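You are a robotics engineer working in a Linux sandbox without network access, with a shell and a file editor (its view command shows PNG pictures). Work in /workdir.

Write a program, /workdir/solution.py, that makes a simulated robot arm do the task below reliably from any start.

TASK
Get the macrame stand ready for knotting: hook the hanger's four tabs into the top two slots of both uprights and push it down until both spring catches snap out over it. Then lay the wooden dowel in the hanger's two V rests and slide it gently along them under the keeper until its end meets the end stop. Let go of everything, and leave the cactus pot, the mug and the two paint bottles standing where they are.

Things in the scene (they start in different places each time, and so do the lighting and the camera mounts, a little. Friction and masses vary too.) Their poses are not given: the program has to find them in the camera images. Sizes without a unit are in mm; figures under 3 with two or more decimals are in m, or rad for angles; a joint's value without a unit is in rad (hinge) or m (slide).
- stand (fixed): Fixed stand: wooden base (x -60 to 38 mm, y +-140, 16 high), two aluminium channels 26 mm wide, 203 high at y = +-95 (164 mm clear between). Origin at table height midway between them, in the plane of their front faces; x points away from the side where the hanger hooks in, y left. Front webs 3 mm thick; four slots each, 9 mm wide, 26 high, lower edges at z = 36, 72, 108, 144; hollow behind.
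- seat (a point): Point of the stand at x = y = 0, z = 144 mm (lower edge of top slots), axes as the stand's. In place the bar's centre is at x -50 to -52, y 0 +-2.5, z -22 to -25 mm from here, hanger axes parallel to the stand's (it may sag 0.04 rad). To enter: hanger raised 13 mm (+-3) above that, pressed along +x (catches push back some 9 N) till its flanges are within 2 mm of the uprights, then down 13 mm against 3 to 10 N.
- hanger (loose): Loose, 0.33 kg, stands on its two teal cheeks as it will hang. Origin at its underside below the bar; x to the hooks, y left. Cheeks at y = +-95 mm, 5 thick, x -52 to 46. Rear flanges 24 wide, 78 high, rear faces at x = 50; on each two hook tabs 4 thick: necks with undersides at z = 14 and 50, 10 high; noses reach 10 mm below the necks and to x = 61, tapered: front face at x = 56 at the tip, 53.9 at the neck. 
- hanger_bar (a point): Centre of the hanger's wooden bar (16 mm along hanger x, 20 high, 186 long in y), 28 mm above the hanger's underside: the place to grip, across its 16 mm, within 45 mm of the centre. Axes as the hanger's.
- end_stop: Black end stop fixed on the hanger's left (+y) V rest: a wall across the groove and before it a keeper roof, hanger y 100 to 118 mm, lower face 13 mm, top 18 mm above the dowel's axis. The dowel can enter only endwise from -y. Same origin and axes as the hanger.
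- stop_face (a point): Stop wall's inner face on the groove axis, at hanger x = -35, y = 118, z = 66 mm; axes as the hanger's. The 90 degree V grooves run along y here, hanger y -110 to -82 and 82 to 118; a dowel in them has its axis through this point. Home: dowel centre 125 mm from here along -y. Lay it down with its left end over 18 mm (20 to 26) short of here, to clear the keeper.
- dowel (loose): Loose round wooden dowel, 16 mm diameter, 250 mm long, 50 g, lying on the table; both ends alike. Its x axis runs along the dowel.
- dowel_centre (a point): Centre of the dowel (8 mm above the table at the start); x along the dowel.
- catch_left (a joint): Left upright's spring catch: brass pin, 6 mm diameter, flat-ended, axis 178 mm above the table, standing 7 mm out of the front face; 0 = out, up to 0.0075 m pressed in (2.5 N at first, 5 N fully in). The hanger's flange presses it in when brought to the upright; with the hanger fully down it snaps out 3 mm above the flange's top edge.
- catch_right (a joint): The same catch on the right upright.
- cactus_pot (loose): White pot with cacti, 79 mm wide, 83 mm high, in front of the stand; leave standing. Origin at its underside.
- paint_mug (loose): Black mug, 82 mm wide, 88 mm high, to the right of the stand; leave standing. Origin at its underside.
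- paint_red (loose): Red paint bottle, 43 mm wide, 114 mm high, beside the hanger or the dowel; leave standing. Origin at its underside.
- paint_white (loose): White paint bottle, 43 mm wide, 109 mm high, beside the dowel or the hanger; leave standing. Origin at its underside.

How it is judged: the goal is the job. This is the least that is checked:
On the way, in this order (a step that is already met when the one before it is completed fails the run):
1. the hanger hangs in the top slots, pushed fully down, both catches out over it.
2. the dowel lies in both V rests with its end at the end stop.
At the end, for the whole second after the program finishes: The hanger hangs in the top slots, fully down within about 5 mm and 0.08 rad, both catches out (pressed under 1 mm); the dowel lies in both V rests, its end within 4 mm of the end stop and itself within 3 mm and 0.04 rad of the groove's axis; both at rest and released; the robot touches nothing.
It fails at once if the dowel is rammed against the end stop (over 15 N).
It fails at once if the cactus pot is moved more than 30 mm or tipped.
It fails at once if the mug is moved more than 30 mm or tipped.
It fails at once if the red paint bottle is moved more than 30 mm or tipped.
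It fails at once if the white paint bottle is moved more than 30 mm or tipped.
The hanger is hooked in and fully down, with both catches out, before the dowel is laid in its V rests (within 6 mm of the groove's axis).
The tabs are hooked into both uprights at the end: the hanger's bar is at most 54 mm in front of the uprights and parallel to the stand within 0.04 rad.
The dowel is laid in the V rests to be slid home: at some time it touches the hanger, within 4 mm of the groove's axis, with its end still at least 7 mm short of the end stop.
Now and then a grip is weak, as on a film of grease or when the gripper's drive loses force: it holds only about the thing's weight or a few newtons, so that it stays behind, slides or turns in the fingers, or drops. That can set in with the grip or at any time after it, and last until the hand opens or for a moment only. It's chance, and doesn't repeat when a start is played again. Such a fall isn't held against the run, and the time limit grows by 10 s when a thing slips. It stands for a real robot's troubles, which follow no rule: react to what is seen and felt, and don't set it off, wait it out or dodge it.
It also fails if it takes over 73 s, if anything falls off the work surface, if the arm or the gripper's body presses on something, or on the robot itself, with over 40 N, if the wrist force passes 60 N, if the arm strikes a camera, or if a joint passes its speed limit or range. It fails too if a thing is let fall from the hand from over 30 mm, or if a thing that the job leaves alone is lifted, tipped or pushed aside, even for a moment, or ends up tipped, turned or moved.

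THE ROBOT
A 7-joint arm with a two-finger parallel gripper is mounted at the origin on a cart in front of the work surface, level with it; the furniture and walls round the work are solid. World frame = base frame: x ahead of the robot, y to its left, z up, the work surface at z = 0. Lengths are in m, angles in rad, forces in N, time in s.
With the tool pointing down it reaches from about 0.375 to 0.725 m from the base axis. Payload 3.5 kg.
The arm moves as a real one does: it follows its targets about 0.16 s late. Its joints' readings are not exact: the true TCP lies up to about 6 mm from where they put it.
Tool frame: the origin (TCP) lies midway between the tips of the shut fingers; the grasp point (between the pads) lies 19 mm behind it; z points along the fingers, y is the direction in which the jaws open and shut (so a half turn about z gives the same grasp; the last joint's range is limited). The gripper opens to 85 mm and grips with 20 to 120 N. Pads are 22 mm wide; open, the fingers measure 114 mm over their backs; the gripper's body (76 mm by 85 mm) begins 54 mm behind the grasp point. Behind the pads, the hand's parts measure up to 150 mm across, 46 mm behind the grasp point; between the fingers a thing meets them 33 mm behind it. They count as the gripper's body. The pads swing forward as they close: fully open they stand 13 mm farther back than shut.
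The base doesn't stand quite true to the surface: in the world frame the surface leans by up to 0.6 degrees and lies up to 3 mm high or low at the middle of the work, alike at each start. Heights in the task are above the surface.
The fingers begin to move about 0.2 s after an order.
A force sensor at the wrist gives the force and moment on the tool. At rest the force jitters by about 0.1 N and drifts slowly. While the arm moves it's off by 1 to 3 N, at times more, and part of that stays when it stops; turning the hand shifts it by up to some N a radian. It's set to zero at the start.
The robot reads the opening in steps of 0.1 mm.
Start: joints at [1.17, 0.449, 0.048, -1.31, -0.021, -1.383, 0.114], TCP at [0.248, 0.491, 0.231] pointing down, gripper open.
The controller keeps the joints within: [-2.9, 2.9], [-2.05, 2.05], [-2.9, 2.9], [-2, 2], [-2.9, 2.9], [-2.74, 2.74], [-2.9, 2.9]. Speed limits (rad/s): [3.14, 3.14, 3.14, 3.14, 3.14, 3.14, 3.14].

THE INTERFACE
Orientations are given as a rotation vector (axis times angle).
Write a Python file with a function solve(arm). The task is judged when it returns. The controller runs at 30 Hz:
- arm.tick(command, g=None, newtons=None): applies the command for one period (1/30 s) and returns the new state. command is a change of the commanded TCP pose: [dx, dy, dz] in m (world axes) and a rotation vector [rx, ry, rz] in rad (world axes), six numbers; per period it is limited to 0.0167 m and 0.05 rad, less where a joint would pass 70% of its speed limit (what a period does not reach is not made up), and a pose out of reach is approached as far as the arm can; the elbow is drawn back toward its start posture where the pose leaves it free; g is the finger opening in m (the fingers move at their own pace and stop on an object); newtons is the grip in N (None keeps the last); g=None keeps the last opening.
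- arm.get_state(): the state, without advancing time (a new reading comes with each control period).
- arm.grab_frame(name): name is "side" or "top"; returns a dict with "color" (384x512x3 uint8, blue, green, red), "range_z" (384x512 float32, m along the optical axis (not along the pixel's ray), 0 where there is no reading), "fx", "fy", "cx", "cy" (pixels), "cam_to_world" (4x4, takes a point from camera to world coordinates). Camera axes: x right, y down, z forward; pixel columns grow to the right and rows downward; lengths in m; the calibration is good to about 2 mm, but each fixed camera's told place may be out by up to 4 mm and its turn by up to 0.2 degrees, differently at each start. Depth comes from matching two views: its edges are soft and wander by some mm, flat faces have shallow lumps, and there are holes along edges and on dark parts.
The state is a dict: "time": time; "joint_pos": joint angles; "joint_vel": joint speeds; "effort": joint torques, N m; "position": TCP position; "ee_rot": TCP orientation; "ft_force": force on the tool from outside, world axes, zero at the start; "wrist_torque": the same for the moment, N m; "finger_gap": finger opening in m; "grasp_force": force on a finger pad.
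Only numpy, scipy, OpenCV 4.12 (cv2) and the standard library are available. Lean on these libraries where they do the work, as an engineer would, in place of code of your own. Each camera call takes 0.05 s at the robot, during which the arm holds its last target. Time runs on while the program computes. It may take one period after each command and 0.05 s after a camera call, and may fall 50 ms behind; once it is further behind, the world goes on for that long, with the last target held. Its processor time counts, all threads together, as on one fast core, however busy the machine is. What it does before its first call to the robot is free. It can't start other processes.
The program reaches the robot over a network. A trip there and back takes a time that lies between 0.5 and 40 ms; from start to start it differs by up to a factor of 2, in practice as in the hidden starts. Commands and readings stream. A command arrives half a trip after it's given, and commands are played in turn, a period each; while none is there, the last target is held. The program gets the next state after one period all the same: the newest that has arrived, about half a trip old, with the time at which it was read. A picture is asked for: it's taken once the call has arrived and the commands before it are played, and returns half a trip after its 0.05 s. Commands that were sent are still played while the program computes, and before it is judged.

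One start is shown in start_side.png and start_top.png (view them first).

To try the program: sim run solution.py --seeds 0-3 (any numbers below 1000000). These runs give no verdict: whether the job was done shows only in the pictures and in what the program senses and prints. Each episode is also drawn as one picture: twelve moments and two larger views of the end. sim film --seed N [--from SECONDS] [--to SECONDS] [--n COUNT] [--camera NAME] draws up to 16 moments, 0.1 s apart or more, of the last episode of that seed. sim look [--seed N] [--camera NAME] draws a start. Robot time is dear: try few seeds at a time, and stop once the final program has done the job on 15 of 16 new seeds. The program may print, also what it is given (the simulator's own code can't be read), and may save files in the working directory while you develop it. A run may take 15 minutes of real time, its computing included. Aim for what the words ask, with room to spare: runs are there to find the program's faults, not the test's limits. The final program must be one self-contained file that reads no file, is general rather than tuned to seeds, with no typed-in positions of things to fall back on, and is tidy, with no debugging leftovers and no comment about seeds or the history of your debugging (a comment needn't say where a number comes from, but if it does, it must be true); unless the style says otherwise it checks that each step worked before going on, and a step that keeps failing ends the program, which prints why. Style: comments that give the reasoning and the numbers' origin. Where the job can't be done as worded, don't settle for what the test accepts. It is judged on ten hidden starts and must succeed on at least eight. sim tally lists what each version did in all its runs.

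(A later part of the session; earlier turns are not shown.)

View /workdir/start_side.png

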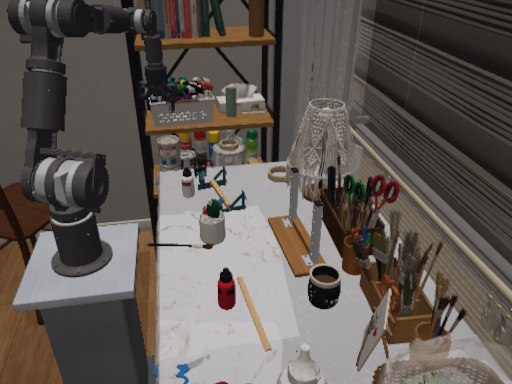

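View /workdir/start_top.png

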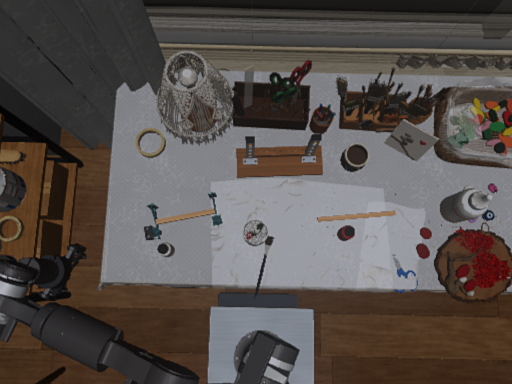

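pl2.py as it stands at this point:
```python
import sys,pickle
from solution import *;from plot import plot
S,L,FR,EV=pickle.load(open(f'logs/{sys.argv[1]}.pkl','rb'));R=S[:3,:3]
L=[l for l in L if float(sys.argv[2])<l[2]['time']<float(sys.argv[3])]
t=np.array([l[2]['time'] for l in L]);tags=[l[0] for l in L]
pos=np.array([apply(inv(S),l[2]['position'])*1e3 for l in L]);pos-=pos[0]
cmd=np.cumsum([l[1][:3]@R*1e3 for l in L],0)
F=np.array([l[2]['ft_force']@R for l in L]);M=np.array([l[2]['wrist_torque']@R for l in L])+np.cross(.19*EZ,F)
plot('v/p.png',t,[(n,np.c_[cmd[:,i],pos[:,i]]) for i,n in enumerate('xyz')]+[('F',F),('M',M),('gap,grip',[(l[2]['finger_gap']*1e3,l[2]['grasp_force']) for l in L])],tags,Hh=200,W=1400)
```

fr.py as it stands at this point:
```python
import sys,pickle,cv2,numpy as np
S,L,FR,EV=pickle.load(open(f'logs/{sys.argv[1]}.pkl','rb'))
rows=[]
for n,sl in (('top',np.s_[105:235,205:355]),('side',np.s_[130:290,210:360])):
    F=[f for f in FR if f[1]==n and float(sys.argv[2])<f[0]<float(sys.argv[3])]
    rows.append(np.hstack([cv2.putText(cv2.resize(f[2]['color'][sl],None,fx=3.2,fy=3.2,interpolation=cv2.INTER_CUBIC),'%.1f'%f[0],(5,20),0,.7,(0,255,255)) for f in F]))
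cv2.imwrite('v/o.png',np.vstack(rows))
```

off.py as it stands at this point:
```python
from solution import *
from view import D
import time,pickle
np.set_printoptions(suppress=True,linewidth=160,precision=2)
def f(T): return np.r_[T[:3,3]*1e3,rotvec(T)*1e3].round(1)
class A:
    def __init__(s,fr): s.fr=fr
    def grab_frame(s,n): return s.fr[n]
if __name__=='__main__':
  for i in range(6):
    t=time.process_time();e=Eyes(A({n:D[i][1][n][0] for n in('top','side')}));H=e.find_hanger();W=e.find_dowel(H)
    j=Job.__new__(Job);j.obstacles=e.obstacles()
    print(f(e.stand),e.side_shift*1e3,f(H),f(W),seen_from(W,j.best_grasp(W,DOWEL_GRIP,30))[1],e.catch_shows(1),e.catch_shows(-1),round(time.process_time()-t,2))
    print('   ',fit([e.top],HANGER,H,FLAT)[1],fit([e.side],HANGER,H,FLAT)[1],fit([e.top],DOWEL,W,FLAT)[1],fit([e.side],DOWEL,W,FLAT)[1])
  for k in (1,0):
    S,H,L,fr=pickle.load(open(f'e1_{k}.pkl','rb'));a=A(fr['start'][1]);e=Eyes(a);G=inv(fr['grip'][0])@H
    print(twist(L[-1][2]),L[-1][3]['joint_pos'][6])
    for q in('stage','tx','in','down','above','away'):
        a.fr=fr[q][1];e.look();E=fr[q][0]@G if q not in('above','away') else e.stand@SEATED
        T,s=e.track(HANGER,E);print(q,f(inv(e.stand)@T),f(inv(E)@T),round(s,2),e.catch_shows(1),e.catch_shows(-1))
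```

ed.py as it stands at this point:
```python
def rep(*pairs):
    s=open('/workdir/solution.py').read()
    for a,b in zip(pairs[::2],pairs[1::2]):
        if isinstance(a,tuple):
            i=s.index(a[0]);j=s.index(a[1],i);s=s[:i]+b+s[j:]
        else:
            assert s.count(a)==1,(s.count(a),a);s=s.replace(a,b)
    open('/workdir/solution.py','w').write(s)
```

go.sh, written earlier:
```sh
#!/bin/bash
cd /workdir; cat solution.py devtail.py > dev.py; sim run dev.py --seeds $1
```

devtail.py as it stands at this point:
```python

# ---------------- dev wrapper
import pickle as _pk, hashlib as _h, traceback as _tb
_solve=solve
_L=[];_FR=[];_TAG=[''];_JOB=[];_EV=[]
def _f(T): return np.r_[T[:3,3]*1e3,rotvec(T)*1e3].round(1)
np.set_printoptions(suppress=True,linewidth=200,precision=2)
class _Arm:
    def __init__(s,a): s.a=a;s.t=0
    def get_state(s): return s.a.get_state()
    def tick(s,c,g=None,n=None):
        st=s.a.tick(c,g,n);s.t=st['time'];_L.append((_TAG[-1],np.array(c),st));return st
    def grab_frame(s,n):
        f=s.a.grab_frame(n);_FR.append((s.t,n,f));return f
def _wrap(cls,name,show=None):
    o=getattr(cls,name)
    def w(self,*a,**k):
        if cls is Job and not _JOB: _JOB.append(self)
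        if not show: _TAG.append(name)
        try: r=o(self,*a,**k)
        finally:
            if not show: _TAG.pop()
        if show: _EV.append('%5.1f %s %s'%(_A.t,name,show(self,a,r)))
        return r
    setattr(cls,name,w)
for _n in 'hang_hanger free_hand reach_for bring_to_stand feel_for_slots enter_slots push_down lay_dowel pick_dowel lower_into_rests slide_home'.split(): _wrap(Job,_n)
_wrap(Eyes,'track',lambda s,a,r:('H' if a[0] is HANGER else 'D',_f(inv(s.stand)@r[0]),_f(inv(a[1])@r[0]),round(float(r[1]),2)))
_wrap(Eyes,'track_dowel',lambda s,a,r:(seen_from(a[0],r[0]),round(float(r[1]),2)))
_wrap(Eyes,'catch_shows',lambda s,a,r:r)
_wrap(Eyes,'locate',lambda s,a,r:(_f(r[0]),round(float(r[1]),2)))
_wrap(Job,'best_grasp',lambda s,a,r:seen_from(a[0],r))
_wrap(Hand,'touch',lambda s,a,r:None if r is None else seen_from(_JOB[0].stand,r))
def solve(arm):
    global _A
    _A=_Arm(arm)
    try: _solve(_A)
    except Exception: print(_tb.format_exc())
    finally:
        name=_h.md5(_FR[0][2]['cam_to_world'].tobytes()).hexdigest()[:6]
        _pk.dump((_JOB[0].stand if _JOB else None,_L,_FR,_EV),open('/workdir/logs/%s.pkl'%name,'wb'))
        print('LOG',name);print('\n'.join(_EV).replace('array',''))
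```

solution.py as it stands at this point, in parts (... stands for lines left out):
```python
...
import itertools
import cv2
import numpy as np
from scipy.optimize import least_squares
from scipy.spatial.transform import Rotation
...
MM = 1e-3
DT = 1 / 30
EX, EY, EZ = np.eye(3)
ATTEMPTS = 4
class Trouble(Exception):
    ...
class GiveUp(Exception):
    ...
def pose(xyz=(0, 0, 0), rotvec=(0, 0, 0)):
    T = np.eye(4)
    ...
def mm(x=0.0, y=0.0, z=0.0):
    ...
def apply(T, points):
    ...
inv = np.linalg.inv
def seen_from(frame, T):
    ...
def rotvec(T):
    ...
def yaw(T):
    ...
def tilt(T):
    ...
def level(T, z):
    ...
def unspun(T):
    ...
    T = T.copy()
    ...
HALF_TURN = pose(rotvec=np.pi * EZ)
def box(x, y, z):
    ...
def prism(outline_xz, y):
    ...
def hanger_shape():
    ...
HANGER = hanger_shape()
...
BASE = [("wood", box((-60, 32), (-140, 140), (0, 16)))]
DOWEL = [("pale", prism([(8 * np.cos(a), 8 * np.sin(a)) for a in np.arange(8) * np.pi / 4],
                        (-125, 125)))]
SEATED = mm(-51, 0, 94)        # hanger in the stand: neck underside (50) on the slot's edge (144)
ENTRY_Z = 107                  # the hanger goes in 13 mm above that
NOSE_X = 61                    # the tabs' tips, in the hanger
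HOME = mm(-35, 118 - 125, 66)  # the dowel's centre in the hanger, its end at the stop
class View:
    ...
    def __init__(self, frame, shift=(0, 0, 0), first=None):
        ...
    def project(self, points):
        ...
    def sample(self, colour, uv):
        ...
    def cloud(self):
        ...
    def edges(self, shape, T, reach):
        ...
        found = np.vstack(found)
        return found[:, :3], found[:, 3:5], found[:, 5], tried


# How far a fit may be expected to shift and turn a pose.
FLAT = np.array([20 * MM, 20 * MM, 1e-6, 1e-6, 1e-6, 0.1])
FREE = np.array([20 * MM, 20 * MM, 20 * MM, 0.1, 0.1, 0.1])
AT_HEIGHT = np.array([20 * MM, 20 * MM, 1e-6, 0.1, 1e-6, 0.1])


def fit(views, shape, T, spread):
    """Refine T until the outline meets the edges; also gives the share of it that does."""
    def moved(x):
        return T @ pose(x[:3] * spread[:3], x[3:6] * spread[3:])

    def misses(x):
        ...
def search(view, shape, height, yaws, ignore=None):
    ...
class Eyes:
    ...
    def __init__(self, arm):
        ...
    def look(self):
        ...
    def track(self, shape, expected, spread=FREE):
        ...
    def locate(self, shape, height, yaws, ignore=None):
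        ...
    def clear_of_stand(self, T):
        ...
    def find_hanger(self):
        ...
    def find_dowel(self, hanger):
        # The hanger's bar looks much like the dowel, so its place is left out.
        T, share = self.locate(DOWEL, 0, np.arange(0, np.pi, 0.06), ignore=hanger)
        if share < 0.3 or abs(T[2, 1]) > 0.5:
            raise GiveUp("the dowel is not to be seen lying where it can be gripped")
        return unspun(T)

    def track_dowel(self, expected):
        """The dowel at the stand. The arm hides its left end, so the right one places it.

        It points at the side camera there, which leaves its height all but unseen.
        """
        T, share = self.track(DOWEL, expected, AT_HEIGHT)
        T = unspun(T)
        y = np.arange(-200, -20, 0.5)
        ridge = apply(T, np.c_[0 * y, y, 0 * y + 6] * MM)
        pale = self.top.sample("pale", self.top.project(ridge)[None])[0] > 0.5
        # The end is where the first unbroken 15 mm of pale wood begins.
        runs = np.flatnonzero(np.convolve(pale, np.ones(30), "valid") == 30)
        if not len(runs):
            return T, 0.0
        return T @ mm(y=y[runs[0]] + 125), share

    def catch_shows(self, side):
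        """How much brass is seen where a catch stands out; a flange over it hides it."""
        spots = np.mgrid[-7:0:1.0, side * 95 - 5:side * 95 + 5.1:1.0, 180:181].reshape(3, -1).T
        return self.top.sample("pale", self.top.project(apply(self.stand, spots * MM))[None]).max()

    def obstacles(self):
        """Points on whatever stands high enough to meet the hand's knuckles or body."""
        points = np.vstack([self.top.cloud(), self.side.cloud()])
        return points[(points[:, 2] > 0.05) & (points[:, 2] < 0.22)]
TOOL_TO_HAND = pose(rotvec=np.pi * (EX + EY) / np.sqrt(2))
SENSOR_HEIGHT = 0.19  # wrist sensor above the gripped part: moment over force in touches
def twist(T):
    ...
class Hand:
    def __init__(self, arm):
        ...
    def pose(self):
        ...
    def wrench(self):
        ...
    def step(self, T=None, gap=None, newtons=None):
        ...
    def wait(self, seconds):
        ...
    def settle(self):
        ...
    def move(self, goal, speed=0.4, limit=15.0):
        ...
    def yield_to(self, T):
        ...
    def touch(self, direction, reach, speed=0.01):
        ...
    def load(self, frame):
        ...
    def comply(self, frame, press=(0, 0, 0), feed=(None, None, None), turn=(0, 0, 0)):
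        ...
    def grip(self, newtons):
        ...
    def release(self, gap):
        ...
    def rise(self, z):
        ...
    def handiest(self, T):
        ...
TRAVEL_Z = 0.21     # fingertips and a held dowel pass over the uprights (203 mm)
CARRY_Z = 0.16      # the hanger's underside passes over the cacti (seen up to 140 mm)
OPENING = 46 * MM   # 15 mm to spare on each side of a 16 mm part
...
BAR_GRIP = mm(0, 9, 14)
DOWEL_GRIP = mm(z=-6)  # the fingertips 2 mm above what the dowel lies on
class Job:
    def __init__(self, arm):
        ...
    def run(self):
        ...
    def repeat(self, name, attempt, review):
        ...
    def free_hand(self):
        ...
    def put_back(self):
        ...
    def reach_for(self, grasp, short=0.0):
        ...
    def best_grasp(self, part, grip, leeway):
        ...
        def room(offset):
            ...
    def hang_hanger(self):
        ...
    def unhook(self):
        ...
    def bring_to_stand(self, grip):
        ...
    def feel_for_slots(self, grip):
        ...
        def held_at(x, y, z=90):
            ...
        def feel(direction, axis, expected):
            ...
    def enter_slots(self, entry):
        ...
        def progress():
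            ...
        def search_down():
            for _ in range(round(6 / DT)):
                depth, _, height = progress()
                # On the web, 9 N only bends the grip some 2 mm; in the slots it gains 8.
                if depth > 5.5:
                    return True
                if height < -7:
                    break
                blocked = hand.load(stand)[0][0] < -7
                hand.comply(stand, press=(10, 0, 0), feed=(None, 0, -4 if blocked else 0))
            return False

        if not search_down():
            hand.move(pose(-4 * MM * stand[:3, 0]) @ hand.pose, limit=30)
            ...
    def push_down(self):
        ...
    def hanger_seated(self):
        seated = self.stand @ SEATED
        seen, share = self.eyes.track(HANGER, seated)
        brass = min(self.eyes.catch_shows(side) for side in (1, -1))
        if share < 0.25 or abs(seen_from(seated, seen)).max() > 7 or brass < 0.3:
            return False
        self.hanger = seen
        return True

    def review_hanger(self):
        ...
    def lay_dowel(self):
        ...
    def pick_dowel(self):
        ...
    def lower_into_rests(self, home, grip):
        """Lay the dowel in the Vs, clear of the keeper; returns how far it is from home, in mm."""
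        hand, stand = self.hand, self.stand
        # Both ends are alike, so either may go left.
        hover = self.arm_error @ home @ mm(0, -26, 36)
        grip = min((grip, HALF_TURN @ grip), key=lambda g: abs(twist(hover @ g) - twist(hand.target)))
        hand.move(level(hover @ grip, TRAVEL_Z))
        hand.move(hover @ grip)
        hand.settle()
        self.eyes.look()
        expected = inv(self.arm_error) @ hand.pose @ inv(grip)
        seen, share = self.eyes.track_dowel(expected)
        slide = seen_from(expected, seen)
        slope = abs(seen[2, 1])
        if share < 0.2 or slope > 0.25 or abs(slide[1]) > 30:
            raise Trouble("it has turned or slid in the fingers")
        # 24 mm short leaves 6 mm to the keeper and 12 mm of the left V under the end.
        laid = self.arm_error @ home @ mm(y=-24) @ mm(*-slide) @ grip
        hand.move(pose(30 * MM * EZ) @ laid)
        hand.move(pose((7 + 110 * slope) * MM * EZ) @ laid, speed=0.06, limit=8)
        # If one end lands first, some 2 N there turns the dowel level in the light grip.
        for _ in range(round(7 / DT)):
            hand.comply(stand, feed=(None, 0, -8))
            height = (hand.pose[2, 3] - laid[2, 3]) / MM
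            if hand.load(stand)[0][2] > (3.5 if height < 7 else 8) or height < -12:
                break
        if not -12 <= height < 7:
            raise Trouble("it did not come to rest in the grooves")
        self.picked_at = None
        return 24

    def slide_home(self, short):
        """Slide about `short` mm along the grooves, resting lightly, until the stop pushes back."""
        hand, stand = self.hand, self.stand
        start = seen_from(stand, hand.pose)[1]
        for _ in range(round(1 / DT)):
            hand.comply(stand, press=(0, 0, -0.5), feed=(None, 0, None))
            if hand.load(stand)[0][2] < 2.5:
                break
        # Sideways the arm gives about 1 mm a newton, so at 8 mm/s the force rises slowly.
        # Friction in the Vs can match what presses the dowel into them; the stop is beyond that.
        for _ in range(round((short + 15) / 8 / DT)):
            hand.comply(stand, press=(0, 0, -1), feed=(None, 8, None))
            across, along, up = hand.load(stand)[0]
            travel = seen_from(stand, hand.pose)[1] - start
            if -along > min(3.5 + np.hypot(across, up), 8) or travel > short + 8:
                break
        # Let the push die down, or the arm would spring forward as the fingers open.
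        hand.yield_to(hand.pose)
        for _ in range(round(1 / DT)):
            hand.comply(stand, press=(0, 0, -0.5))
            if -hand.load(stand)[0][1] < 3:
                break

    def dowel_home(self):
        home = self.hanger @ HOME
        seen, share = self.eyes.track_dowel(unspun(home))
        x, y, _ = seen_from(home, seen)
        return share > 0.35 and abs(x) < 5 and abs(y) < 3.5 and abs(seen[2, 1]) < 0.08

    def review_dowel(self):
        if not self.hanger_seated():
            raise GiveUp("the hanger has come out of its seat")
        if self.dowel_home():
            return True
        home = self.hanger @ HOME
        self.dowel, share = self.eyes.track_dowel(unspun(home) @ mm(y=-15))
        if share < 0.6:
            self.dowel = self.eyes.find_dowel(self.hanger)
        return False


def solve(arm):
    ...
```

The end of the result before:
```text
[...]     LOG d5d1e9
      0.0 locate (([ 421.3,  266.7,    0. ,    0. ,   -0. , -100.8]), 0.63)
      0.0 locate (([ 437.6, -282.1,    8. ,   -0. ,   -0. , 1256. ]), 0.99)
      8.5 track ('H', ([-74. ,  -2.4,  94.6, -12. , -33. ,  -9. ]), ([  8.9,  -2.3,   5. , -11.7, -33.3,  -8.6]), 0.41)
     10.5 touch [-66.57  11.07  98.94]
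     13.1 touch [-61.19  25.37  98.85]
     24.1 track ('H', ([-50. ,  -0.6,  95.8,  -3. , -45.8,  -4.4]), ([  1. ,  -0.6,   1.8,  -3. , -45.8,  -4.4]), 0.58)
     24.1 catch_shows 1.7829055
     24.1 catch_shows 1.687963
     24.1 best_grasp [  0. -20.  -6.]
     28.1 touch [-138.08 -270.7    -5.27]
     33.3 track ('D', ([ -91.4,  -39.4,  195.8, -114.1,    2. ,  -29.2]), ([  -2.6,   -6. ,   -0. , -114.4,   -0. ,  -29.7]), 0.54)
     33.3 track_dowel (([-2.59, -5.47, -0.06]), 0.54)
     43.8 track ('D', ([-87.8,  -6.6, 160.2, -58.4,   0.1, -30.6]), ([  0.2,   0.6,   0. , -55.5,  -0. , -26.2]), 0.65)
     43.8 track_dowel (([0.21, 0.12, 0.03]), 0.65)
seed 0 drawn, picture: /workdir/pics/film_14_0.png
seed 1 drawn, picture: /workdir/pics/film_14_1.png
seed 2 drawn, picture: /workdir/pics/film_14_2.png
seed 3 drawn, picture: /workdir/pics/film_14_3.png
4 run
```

```bash
cd /workdir; python3 pl2.py 9a869d 32.5 42.5; python3 fr.py d5d1e9 5 50; cat > off2.py <<'E'
from off import *
for n in ('5b2580','3d403f','9a869d','d5d1e9'):
    S,L,FR,EV=pickle.load(open(f'logs/{n}.pkl','rb'))
    P=[{FR[i][1]:FR[i][2],FR[i+1][1]:FR[i+1][2]} for i in range(0,len(FR),2)]
    a=A(P[0]);e=Eyes(a)
    for k,E in((3,mm(-90,-34,195)),(4,mm(-88,-8,159))):
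        a.fr=P[k];e.look();T,s=e.track(DOWEL,S@E,FLAT);o=[]
        for v in(e.top,e.side):
            y=np.arange(-250,-20,.5);r=apply(T,np.c_[0*y,y,0*y+6]*MM)
            p=v.sample('pale',v.project(r)[None])[0]>.5;runs=np.flatnonzero(np.convolve(p,np.ones(30),'valid')==30);o.append(y[runs[0]]+125)
        print(n,f(inv(S)@T),round(s,2),o)
E
python3 off2.py
```

View /workdir/v/p.png

View /workdir/pics/film_14_3.png

```text
5b2580 [-90.5 -33.2 195.   -0.    0.   -5.8] 0.5 [np.float64(0.0), np.float64(3.5)]
5b2580 [-87.9   2.9 159.   -0.   -0.  -14.1] 0.54 [np.float64(-11.0), np.float64(-14.5)]
3d403f [-90.3 -36.4 195.   -0.   -0.   -2.1] 0.56 [np.float64(0.5), np.float64(-10.0)]
3d403f [-88.4  -9.4 159.   -0.   -0.   -8.8] 0.6 [np.float64(1.0), np.float64(-8.5)]
9a869d [-90.8 -25.  195.   -0.    0.   -4.8] 0.52 [np.float64(0.0), np.float64(2.5)]
9a869d [-90.    2.8 159.   -0.    0.   -3.9] 0.68 [np.float64(-12.0), np.float64(-15.0)]
d5d1e9 [-90.7 -40.2 195.    0.   -0.  -10. ] 0.57 [np.float64(0.5), np.float64(6.5)]
d5d1e9 [-87.2  -8.4 159.   -0.    0.  -21.6] 0.64 [np.float64(1.0), np.float64(-1.0)]
```

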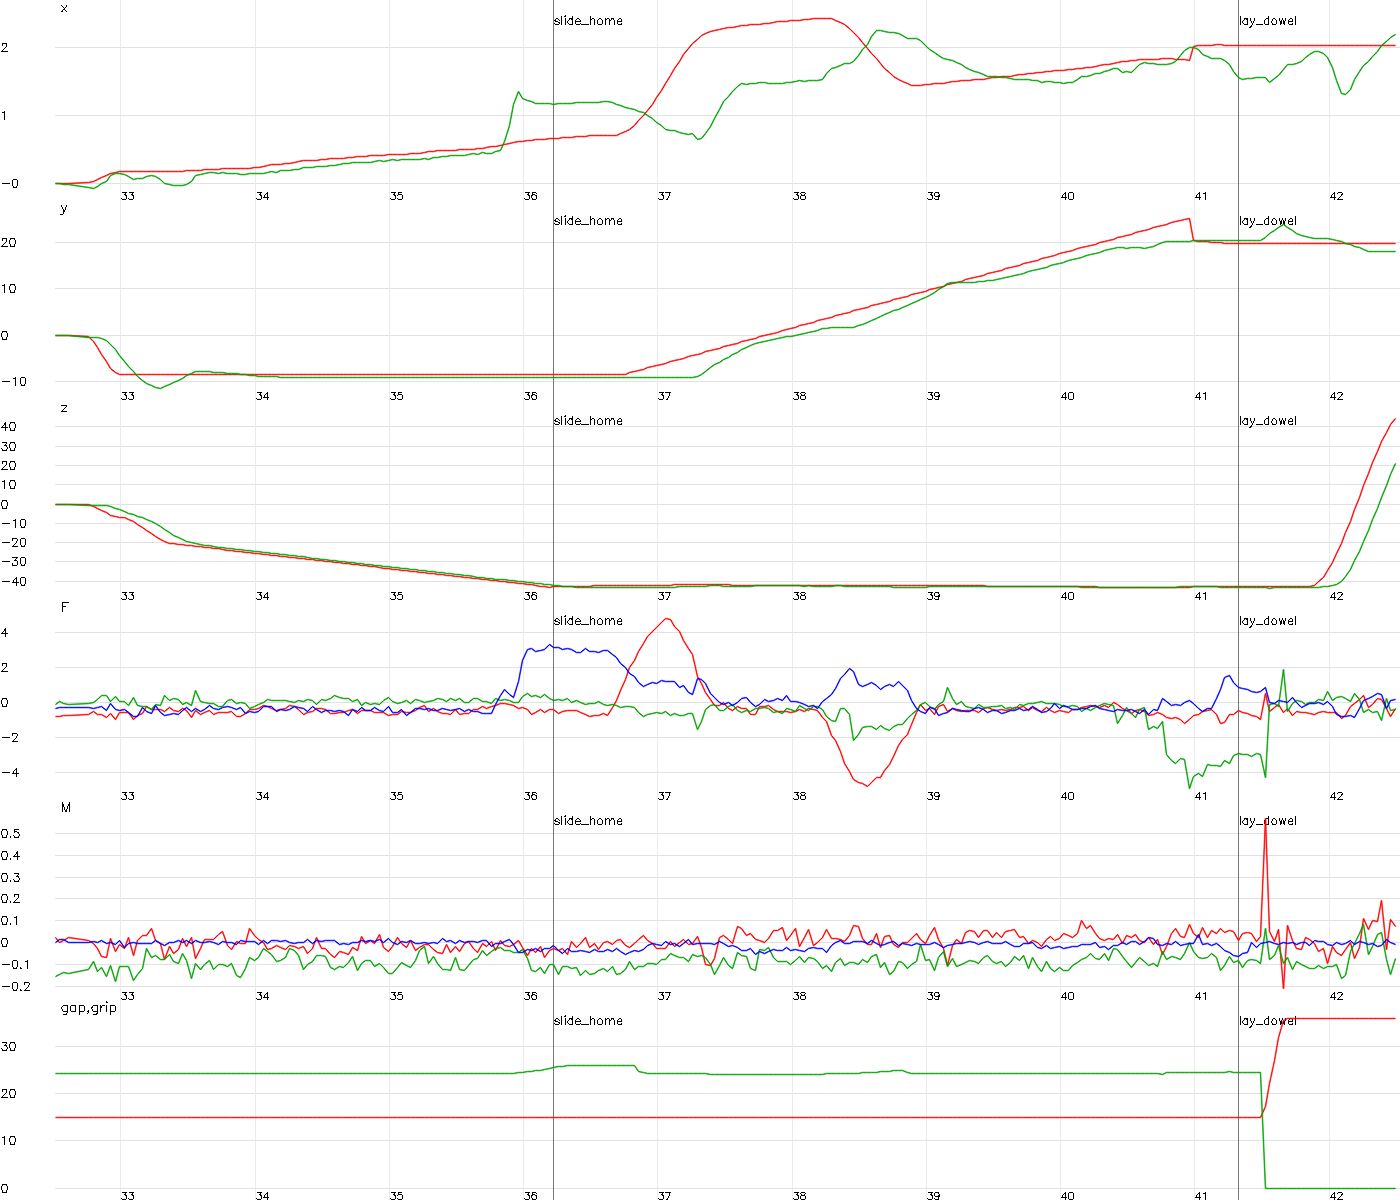

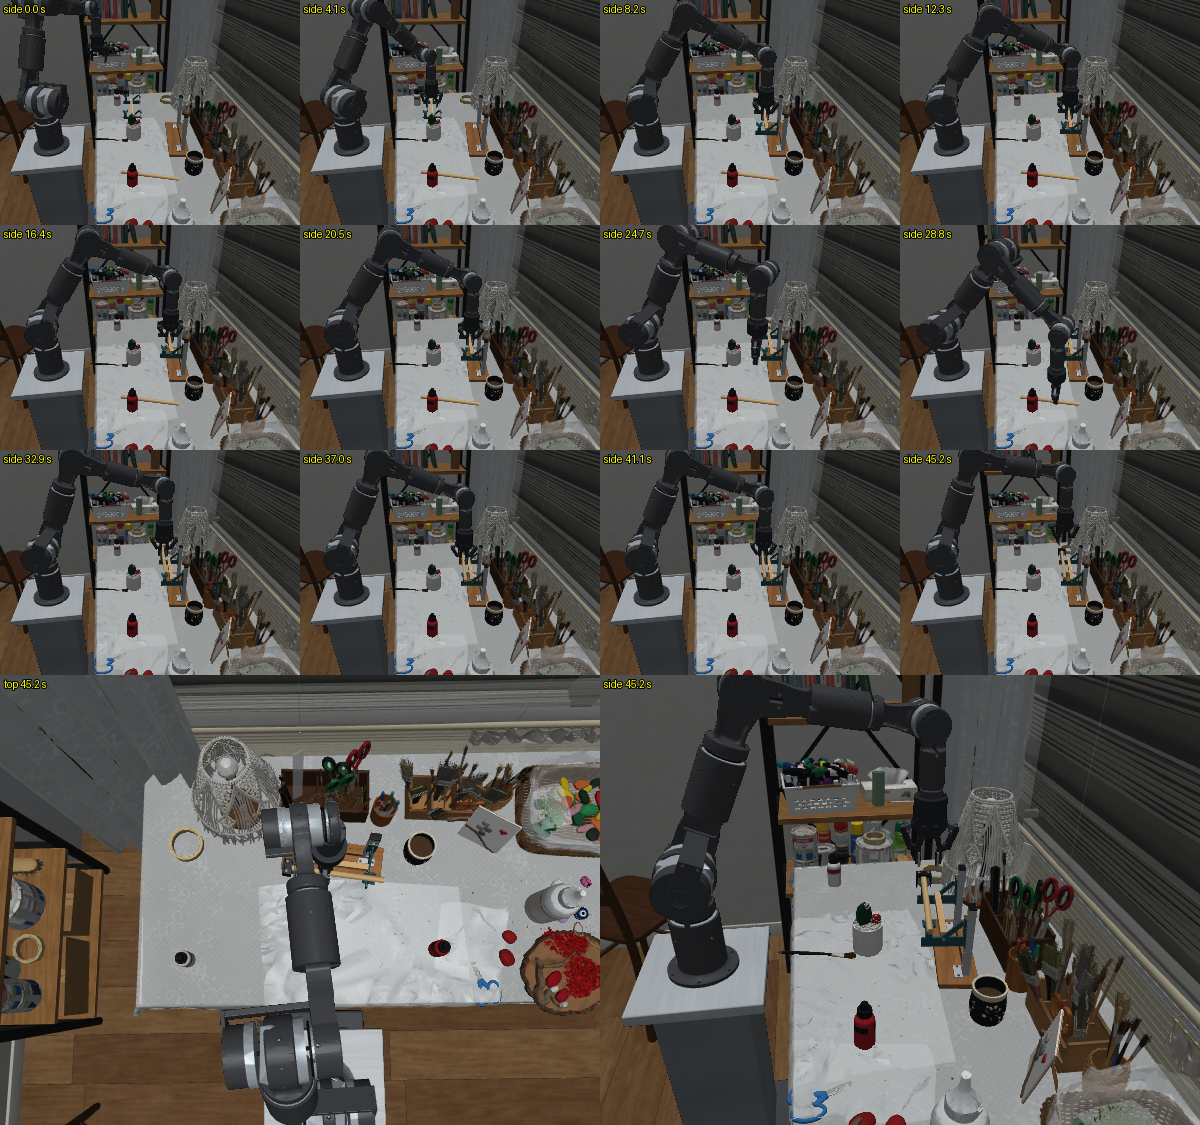

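```bash
cd /workdir; python3 - <<'E'
from ed import rep
rep('''AT_HEIGHT = np.array([20 * MM, 20 * MM, 1e-6, 0.1, 1e-6, 0.1])
''','',
('    def track_dowel','    def catch_shows'),'''    def track_dowel(self, expected):
        """The dowel at the stand, level at about the expected height, or None if it is not so.

        It points at the side camera there, which leaves its height all but unseen, and
        the arm hides its left end. So the right end places it, as the top view has it.
        """
        def end_shift(view):
            y = np.arange(-220, -20, 0.5)
            ridge = apply(T, np.c_[0 * y, y, 0 * y + 6] * MM)
            pale = view.sample("pale", view.project(ridge)[None])[0] > 0.5
            # The end is where the first unbroken 15 mm of pale wood begins.
            runs = np.flatnonzero(np.convolve(pale, np.ones(30), "valid") == 30)
            return y[runs[0]] + 125 if len(runs) else np.nan

        T, share = self.track(DOWEL, level(expected, expected[2, 3]), FLAT)
        top, side = end_shift(self.top), end_shift(self.side)
        # The two views part by about 1.7 mm for each mm that the end is high or low.
        return T @ mm(y=top) if share > 0.3 and abs(top - side) < 30 else None

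''',
('        seen, share = self.eyes.track_dowel(expected)','        # 24 mm short'),'''        seen = self.eyes.track_dowel(expected)
        if seen is None or abs((slide := seen_from(expected, seen))[1]) > 30:
            raise Trouble("it has turned or slid in the fingers")
''',
'pose((7 + 110 * slope) * MM * EZ)','pose(7 * MM * EZ)',
'round(7 / DT)','round(4 / DT)',
'(short + 15) / 8','(short + 18) / 8','travel > short + 8','travel > short + 12',
('        seen, share = self.eyes.track_dowel(unspun(home))','    def review_dowel'),'''        seen = self.eyes.track_dowel(home)
        return seen is not None and (abs(seen_from(home, seen)) < (5, 3.5, 5)).all()

''',
('        self.dowel, share = self.eyes.track_dowel(unspun','        return False\n\n\ndef solve'),'''        self.dowel = self.eyes.track_dowel(home @ mm(y=-15))
        if self.dowel is None or abs(seen_from(home, self.dowel)[0]) > 6:
            self.dowel = self.eyes.find_dowel(self.hanger)
''')
s=open('devtail.py').read()
s=s.replace("lambda s,a,r:(seen_from(a[0],r[0]),round(float(r[1]),2)))","lambda s,a,r:None if r is None else seen_from(a[0],r))")
open('devtail.py','w').write(s)
E
./go.sh 4-11 | grep -v catch_sh
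```

```text
seed 4: ran (44.2 s, 0.5 s of it while the program computed)
  peaks (forces smoothed over 0.04 s; joint_speed as a share of its limit): {'wrist_N': 27.59, 'joint_speed': 0.26}
  printed:
    done: the hanger is hooked in and the dowel is at its stop
    LOG 5d7629
      0.0 locate (([ 433.3, -266.9,   -0. ,   -0. ,   -0. , -289.3]), 0.61)
      0.0 locate (([442.3, 285.7,   8. ,  -0. ,   0. , 659. ]), 1.0)
     10.5 track ('H', ([-79. ,   2.4,  92.3,   3.5, -61.3,  -1.8]), ([  3.4,   3. ,   0.8,   3.8, -57.9,  -1.6]), 0.34)
     12.4 touch [-63.25   6.14 102.8 ]
     14.9 touch [-57.63  19.98 103.24]
     25.5 track ('H', ([ -49.7,    0. ,   95.7,    6.9, -102.1,    0.9]), ([   1.3,    0. ,    1.7,    6.9, -102.1,    0.9]), 0.52)
     25.5 best_grasp [  0. -15.  -6.]
     29.2 touch [-142.14  300.99   -1.85]
     33.7 track ('D', ([-91.7, -34. , 192.3,  -0. ,   0. ,  -4.4]), ([-0.5, -1.1,  0. , -0. , -0. , -4.8]), 0.43)
     33.7 track_dowel [-0.5   0.36 -0.  ]
     42.8 track ('D', ([-88.5,  -8.7, 157.7,  -0. ,  -0. ,  -5.7]), ([ 2.7, -1.3,  0. , -0. , -0. , -6.3]), 0.54)
     42.8 track_dowel [ 2.69  0.71 -0.28]
seed 5: ran (42.38 s, 0.32 s of it while the program computed)
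  peaks (forces smoothed over 0.04 s; joint_speed as a share of its limit): {'wrist_N': 28.88, 'joint_speed': 0.34}
  printed:
    done: the hanger is hooked in and the dowel is at its stop
    LOG b2d0e8
      0.0 locate (([ 423.7,  256.5,    0. ,    0. ,   -0. , -137.9]), 0.62)
      0.0 locate (([ 449.7, -284.3,    8. ,   -0. ,   -0. , 2968.2]), 1.0)
      8.2 track ('H', ([-77. ,  -3.4,  94.9,  -1.1, -35.7,  -1.2]), ([  5.8,  -3.3,   5.2,  -0.7, -35.6,  -1.1]), 0.41)
     10.0 touch [-65.89  11.68  98.69]
     12.8 touch [-60.33  24.12  98.73]
     23.2 track ('H', ([-51.1,  -3. ,  96.8,   4.4, -63.6,   4.2]), ([ -0.1,  -3. ,   2.8,   4.4, -63.6,   4.2]), 0.5)
     23.2 best_grasp [-0. 30. -6.]
     27.3 touch [-169.22 -305.86   -5.44]
     31.6 track ('D', ([-91.7, -34.5, 196.2,  -0. ,   0. ,   0.3]), ([-1.1,  2.3,  0. ,  0. ,  0. ,  0.5]), 0.55)
     31.6 track_dowel [-1.11  3.31  0.  ]
     41.0 track ('D', ([-89.6,  -9.6, 160.4,  -0. ,   0. ,  -0.5]), ([ 0.6,  0.8,  0. , -0. ,  0. , -4.6]), 0.66)
     41.0 track_dowel [ 0.55  0.32 -0.04]
seed 6: ran (44.12 s, 0.45 s of it while the program computed)
  peaks (forces smoothed over 0.04 s; joint_speed as a share of its limit): {'wrist_N': 28.3, 'joint_speed': 0.28}
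  printed:
    done: the hanger is hooked in and the dowel is at its stop
    LOG bd0cf8
      0.0 locate (([ 448.5, -289.7,    0. ,   -0. ,   -0. , -148. ]), 0.56)
      0.0 locate (([433.1, 287.1,   8. ,  -0. ,  -0. , 823.9]), 1.0)
     10.2 track ('H', ([-75.8,   3.8,  87.8,  -3.2, -57.3,   7.3]), ([  6.5,   4.2,  -3.8,  -2.4, -53.8,   7.6]), 0.39)
     12.0 touch [-67.21   4.76 107.42]
     14.6 touch [-61.31  18.73 107.93]
     24.9 track ('H', ([-51.6,  -0.7,  95. ,   8.6, -60.9,  -2.9]), ([ -0.6,  -0.7,   1. ,   8.6, -60.9,  -2.9]), 0.59)
     24.9 best_grasp [  0. -20.  -6.]
     28.6 touch [-179.96  311.8    -1.74]
     33.2 track ('D', ([-90.7, -32.8, 193.2,  -0. ,   0. ,   0.6]), ([-0.4,  0.6,  0. , -0. ,  0. ,  0.3]), 0.49)
     33.2 track_dowel [-0.35  2.12 -0.  ]
     42.7 track ('D', ([-89.3,  -9.4, 158.7,  -0. ,   0. ,  -5. ]), ([ 1.3, -1.2, -0. , -0. ,  0. , -1.9]), 0.67)
     42.7 track_dowel [ 1.25  0.27 -0.08]
seed 7: ran (44.89 s, 0.41 s of it while the program computed)
  peaks (forces smoothed over 0.04 s; joint_speed as a share of its limit): {'wrist_N': 22.25, 'joint_speed': 0.29}
  printed:
    done: the hanger is hooked in and the dowel is at its stop
    LOG e2e6e3
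      0.0 locate (([ 453.9, -272.7,    0. ,   -0. ,   -0. ,   23.5]), 0.56)
      0.0 locate (([ 449. ,  258.8,    8. ,    0. ,    0. , 1137.5]), 1.0)
     10.0 track ('H', ([-77.7,   5.4,  93.1,  -0.8, -34.2,   2.2]), ([  4.7,   5.4,   1.5,   0.4, -30.9,   1.8]), 0.4)
     11.8 touch [-65.43   3.21 102.03]
     14.6 touch [-59.59  17.09 102.22]
     26.2 track ('H', ([-51.4,   0.2,  95.8,   1.1, -60.8,  -5.6]), ([ -0.4,   0.2,   1.8,   1.1, -60.8,  -5.6]), 0.59)
     26.2 best_grasp [-0.  0. -6.]
     29.7 touch [-203.68  253.83   -1.81]
     34.4 track ('D', ([-91.1, -29.3, 194.4,  -0. ,   0. ,  -0.3]), ([-1.1,  2.4, -0. , -0. , -0. , -0.8]), 0.62)
     34.4 track_dowel [-1.05  2.39  0.  ]
     43.5 track ('D', ([-89.8,  -6.3, 159.5,  -0. ,   0. ,  -7.9]), ([ 0.6,  0.4, -0. , -0. , -0. , -2.3]), 0.7)
     43.5 track_dowel [ 0.57  0.37 -0.03]
seed 8: stopped at 73.00 s: out of time (73.0 s, 1.32 s of it while the program computed)
  peaks (forces smoothed over 0.04 s; joint_speed as a share of its limit): {'wrist_N': 16.32, 'joint_speed': 0.46}
  printed:
    hooking in the hanger: the flanges did not reach the uprights
    hooking in the hanger: the flanges did not reach the uprights
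    LOG 2c1a49
      0.0 locate (([438.9, 250.4,   0. ,   0. ,  -0. , 158. ]), 0.61)
      0.0 locate (([ 429.2, -259.2,    8. ,    0. ,   -0. ,   85.6]), 1.0)
      8.3 track ('H', ([-75.9,  -1.7,  96.6,  -2.4, -56.8,  -4.1]), ([  6.7,  -1.2,   7.2,  -2.1, -57.3,  -3. ]), 0.33)
     10.3 touch [-65.62   9.95  96.99]
     12.9 touch [-60.31  23.74  96.36]
     27.9 track ('H', ([-44.6,   0.1,  95.2,  -3.6,   2.3,  14.6]), ([ 6.4,  0.1,  1.2, -3.6,  2.3, 14.6]), 0.0)
     27.9 locate (([441.8, 250.6,   0. ,   0. ,  -0. , 161.5]), 0.62)
     27.9 locate (([ 429.2, -259.2,    8. ,    0. ,    0. ,   85.6]), 0.99)
     36.2 track ('H', ([-76.1,  -1.5,  96.7,   1.3, -60.4,  -4.3]), ([  6.9,  -1.6,   7.3,   1.4, -60.9,  -4.3]), 0.32)
     38.1 touch [-65.49  10.4   96.83]
     40.8 touch [-60.12  24.27  96.18]
     55.8 track ('H', ([-39.4,  27.7,  81.8,  -0.9,  13.1,  11.3]), ([ 11.6,  27.7, -12.2,  -0.9,  13.1,  11.3]), 0.01)
     55.8 locate (([444.8, 250.3,   0. ,   0. ,  -0. , 163.4]), 0.61)
     55.8 locate (([ 429.2, -259.2,    8. ,    0. ,    0. ,   85.6]), 1.0)
     64.0 track ('H', ([-76. ,  -1.7,  96.5,  -0.1, -59.3,  -5. ]), ([  7. ,  -1.7,   7.1,   0. , -59.9,  -5. ]), 0.32)
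     66.0 touch [-65.6   10.49  97.04]
     68.6 touch [-60.26  24.37  96.38]
seed 9: ran (62.73 s, 0.68 s of it while the program computed)
  peaks (forces smoothed over 0.04 s; joint_speed as a share of its limit): {'wrist_N': 26.89, 'joint_speed': 0.34}
  printed:
    laying in the dowel: it has turned or slid in the fingers
    done: the hanger is hooked in and the dowel is at its stop
    LOG 802cf2
      0.0 locate (([ 449.8, -256.3,    0. ,   -0. ,   -0. ,  414.3]), 0.55)
      0.0 locate (([ 430.5,  292.2,    8. ,    0. ,    0. , 2976. ]), 0.88)
      9.8 track ('H', ([-72.9,   7.9,  93.4,   1.3, -35. ,   4.9]), ([  9.5,   8.4,   2. ,   3.4, -32.5,   5.1]), 0.36)
     11.5 touch [-71.53   0.6  101.83]
     14.2 touch [-65.82  14.36 102.2 ]
     24.7 track ('H', ([-50.7,  -0.9,  97. ,   5.3, -91.2,   0.1]), ([  0.3,  -0.9,   3. ,   5.3, -91.2,   0.1]), 0.54)
     24.7 best_grasp [-0. 25. -6.]
     28.5 touch [-188.92  317.8    -1.52]
     33.1 track ('D', ([-88.5, -48. , 194.7,  -0. ,   0. ,   1.6]), ([  2.8, -14.5,   0. ,  -0. ,   0. ,   0.3]), 0.37)
     33.1 track_dowel [  2.81 -32.47   0.  ]
     43.2 track ('H', ([-50.5,  -0.8,  97.1,   6.7, -94. ,   1.1]), ([  0.5,  -0.8,   3.1,   6.7, -94. ,   1.1]), 0.54)
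     43.2 track ('D', ([-62. ,  -3.7, 159.5,   0. ,   0. ,  -9.7]), ([ 29.5,   4.6,  -0. ,   0. ,  -0. , -10.4]), 0.45)
     43.2 track_dowel None
     43.2 track ('D', ([-62. ,  -3.7, 159.4,  -0. ,   0. ,  -9. ]), ([29.6, 19.6, -0. ,  0. ,  0. , -9.8]), 0.44)
     43.2 track_dowel None
     43.2 locate (([ 432. ,  264.7,    8. ,    0. ,    0. , 2975.1]), 0.87)
     43.2 best_grasp [ 0.  0. -6.]
     48.1 touch [-183.7   314.02   -1.42]
     52.7 track ('D', ([-90.1, -39.5, 195. ,  -0. ,   0. ,   3.6]), ([ 1.3, -5.5,  0. , -0. ,  0. ,  2.6]), 0.43)
     52.7 track_dowel [ 1.27 -6.02 -0.  ]
     61.3 track ('D', ([-89.4, -10.6, 159.5,  -0. ,   0. ,  -0.2]), ([ 2.2, -2.3, -0. , -0. , -0. , -0.9]), 0.63)
     61.3 track_dowel [ 2.17  0.2  -0.21]
seed 10: ran (45.83 s, 1.15 s of it while the program computed)
  peaks (forces smoothed over 0.04 s; joint_speed as a share of its limit): {'wrist_N': 23.02, 'joint_speed': 0.27}
  printed:
    done: the hanger is hooked in and the dowel is at its stop
    LOG a7bcf5
      0.0 track ('H', ([-154.1, -286.1,   -0.9,  -21.2,   -5.3,  136.7]), ([  0.4,  -2.3,  -0.9, -21.5,  -3.7, -16.2]), 0.38)
      0.0 track ('H', ([-154.1, -286.1,   -0.8,  -20.9,   -5.6,  136.6]), ([  2.9,  -6. , -18.8, -21.2,  -4. , -16.2]), 0.38)
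      0.0 track ('H', ([-154. , -286.1,   -0.8,  -21.2,   -8. ,  137.2]), ([  5.5,  -9.7, -36.8, -21.7,  -6.3, -15.7]), 0.38)
      0.0 track ('H', ([-154.1, -286.1,   -0.9,  -21. ,   -5.6,  136.7]), ([  7.9, -13.4, -54.9, -21.3,  -3.9, -16.1]), 0.38)
      0.0 track ('H', ([-149.9, -290.6,  -23.8,  -58.7,  -29.3,  131.5]), ([ 13.8, -22.2, -95.8, -60.7, -24.7, -21.3]), 0.32)
      0.0 track ('H', ([-154. , -286.1,   -0.9,  -21.2,   -6.3,  136.3]), ([ 12.9, -20.8, -90.9, -21.6,  -4.6, -16.5]), 0.38)
      0.0 track ('H', ([-154. , -286.1,   -0.9,  -21.1,   -6.3,  136.6]), ([  15.4,  -24.5, -108.9,  -21.5,   -4.7,  -16.2]), 0.38)
      0.0 track ('H', ([-150.3, -290.3,  -21.5,  -58.2,  -27.5,  131.8]), ([  20.9,  -32.8, -147.5,  -60.1,  -23. ,  -21. ]), 0.32)
      0.0 track ('H', ([-149.6, -291.2,  -25.8,  -61.3,  -29.3,  130.7]), ([  24. ,  -37.6, -169.8,  -63.3,  -24.5,  -22. ]), 0.31)
      0.0 track ('H', ([-153.9, -286. ,   -1.1,  -20.9,  -10.4,  136.8]), ([  23.1,  -35.5, -163.1,  -21.6,   -8.7,  -16.1]), 0.39)
      0.0 track ('H', ([-154.1, -286.1,   -0.9,  -21.3,   -5.5,  136.7]), ([-0.2, -0.1,  0.2, -0.1,  4.9, -0.1]), 0.38)
      0.0 locate (([ 434.3, -256.4,   -0.9,  -21.8,   -3.4,  -59.4]), 0.38)
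      0.0 locate (([426.5, 286.4,   8. ,   0. ,   0. , 447.6]), 1.0)
     10.9 track ('H', ([-77.2,   5.7,  92. ,  18.9, -31.1,  -1.2]), ([  5.3,   5.2,   0.6,  19.3, -27.8,  -2. ]), 0.35)
     12.7 touch [-65.84   2.68 103.1 ]
     15.2 touch [-59.95  18.5  103.21]
     26.5 track ('H', ([-50. ,  -0.6,  95.3,  12.6, -75. ,   3.3]), ([  1. ,  -0.6,   1.3,  12.6, -75. ,   3.3]), 0.6)
     26.5 best_grasp [  0. -25.  -6.]
     30.3 touch [-252.18  224.83   -1.73]
     34.7 track ('D', ([-91. , -32.4, 192.9,  -0. ,   0. ,  -1.4]), ([-1.2,  1.5,  0. , -0. ,  0. , -1.6]), 0.69)
     34.7 track_dowel [-1.24  1.97 -0.  ]
     44.4 track ('D', ([-89.2,  -8.4, 158.4,  -0. ,   0. ,  -0.4]), ([ 0.6,  0.1, -0. , -0. ,  0. , -3.2]), 0.72)
     44.4 track_dowel [ 0.59  1.09 -0.06]
seed 11: ran (43.11 s, 0.42 s of it while the program computed)
  peaks (forces smoothed over 0.04 s; joint_speed as a share of its limit): {'wrist_N': 27.44, 'joint_speed': 0.31}
  printed:
    done: the hanger is hooked in and the dowel is at its stop
    LOG 7c5454
      0.0 locate (([ 432.2, -259.1,   -0. ,   -0. ,    0. ,  373.6]), 0.56)
      0.0 locate (([429.2, 245.2,   8. ,   0. ,   0. , 654.3]), 1.0)
      9.9 track ('H', ([-82.9,   5.4,  92. ,  10.6, -42.8,   8.7]), ([ -0.6,   5.2,   0.6,  11.8, -40. ,   8.4]), 0.36)
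     11.6 touch [-60.84   3.05 103.13]
     14.2 touch [-55.    18.4  103.51]
     24.6 track ('H', ([-50. ,  -1.8,  95.9,   5.7, -90.6,   2.1]), ([  1. ,  -1.8,   1.9,   5.7, -90.6,   2.1]), 0.53)
     24.6 best_grasp [-0. -5. -6.]
     28.2 touch [-166.27  244.94   -1.78]
     32.6 track ('D', ([-88.7, -36.5, 193.1,  -0. ,   0. ,   0.4]), ([ 1.9, -2. ,  0. , -0. , -0. , -0.3]), 0.48)
     32.6 track_dowel [ 1.94 -1.97  0.  ]
     41.7 track ('D', ([-87.7, -12. , 158.4,  -0. ,   0. ,  -2.4]), ([ 3.1, -2.7,  0. , -0. , -0. , -4.2]), 0.56)
     41.7 track_dowel [ 3.08 -0.21 -0.28]
seed 4 drawn, picture: /workdir/pics/film_22_4.png
seed 5 drawn, picture: /workdir/pics/film_22_5.png
seed 6 drawn, picture: /workdir/pics/film_22_6.png
seed 7 drawn, picture: /workdir/pics/film_22_7.png
seed 8 drawn, picture: /workdir/pics/film_22_8.png
seed 9 drawn, picture: /workdir/pics/film_22_9.png
seed 10 drawn, picture: /workdir/pics/film_22_10.png
seed 11 drawn, picture: /workdir/pics/film_22_11.png
8 run
```

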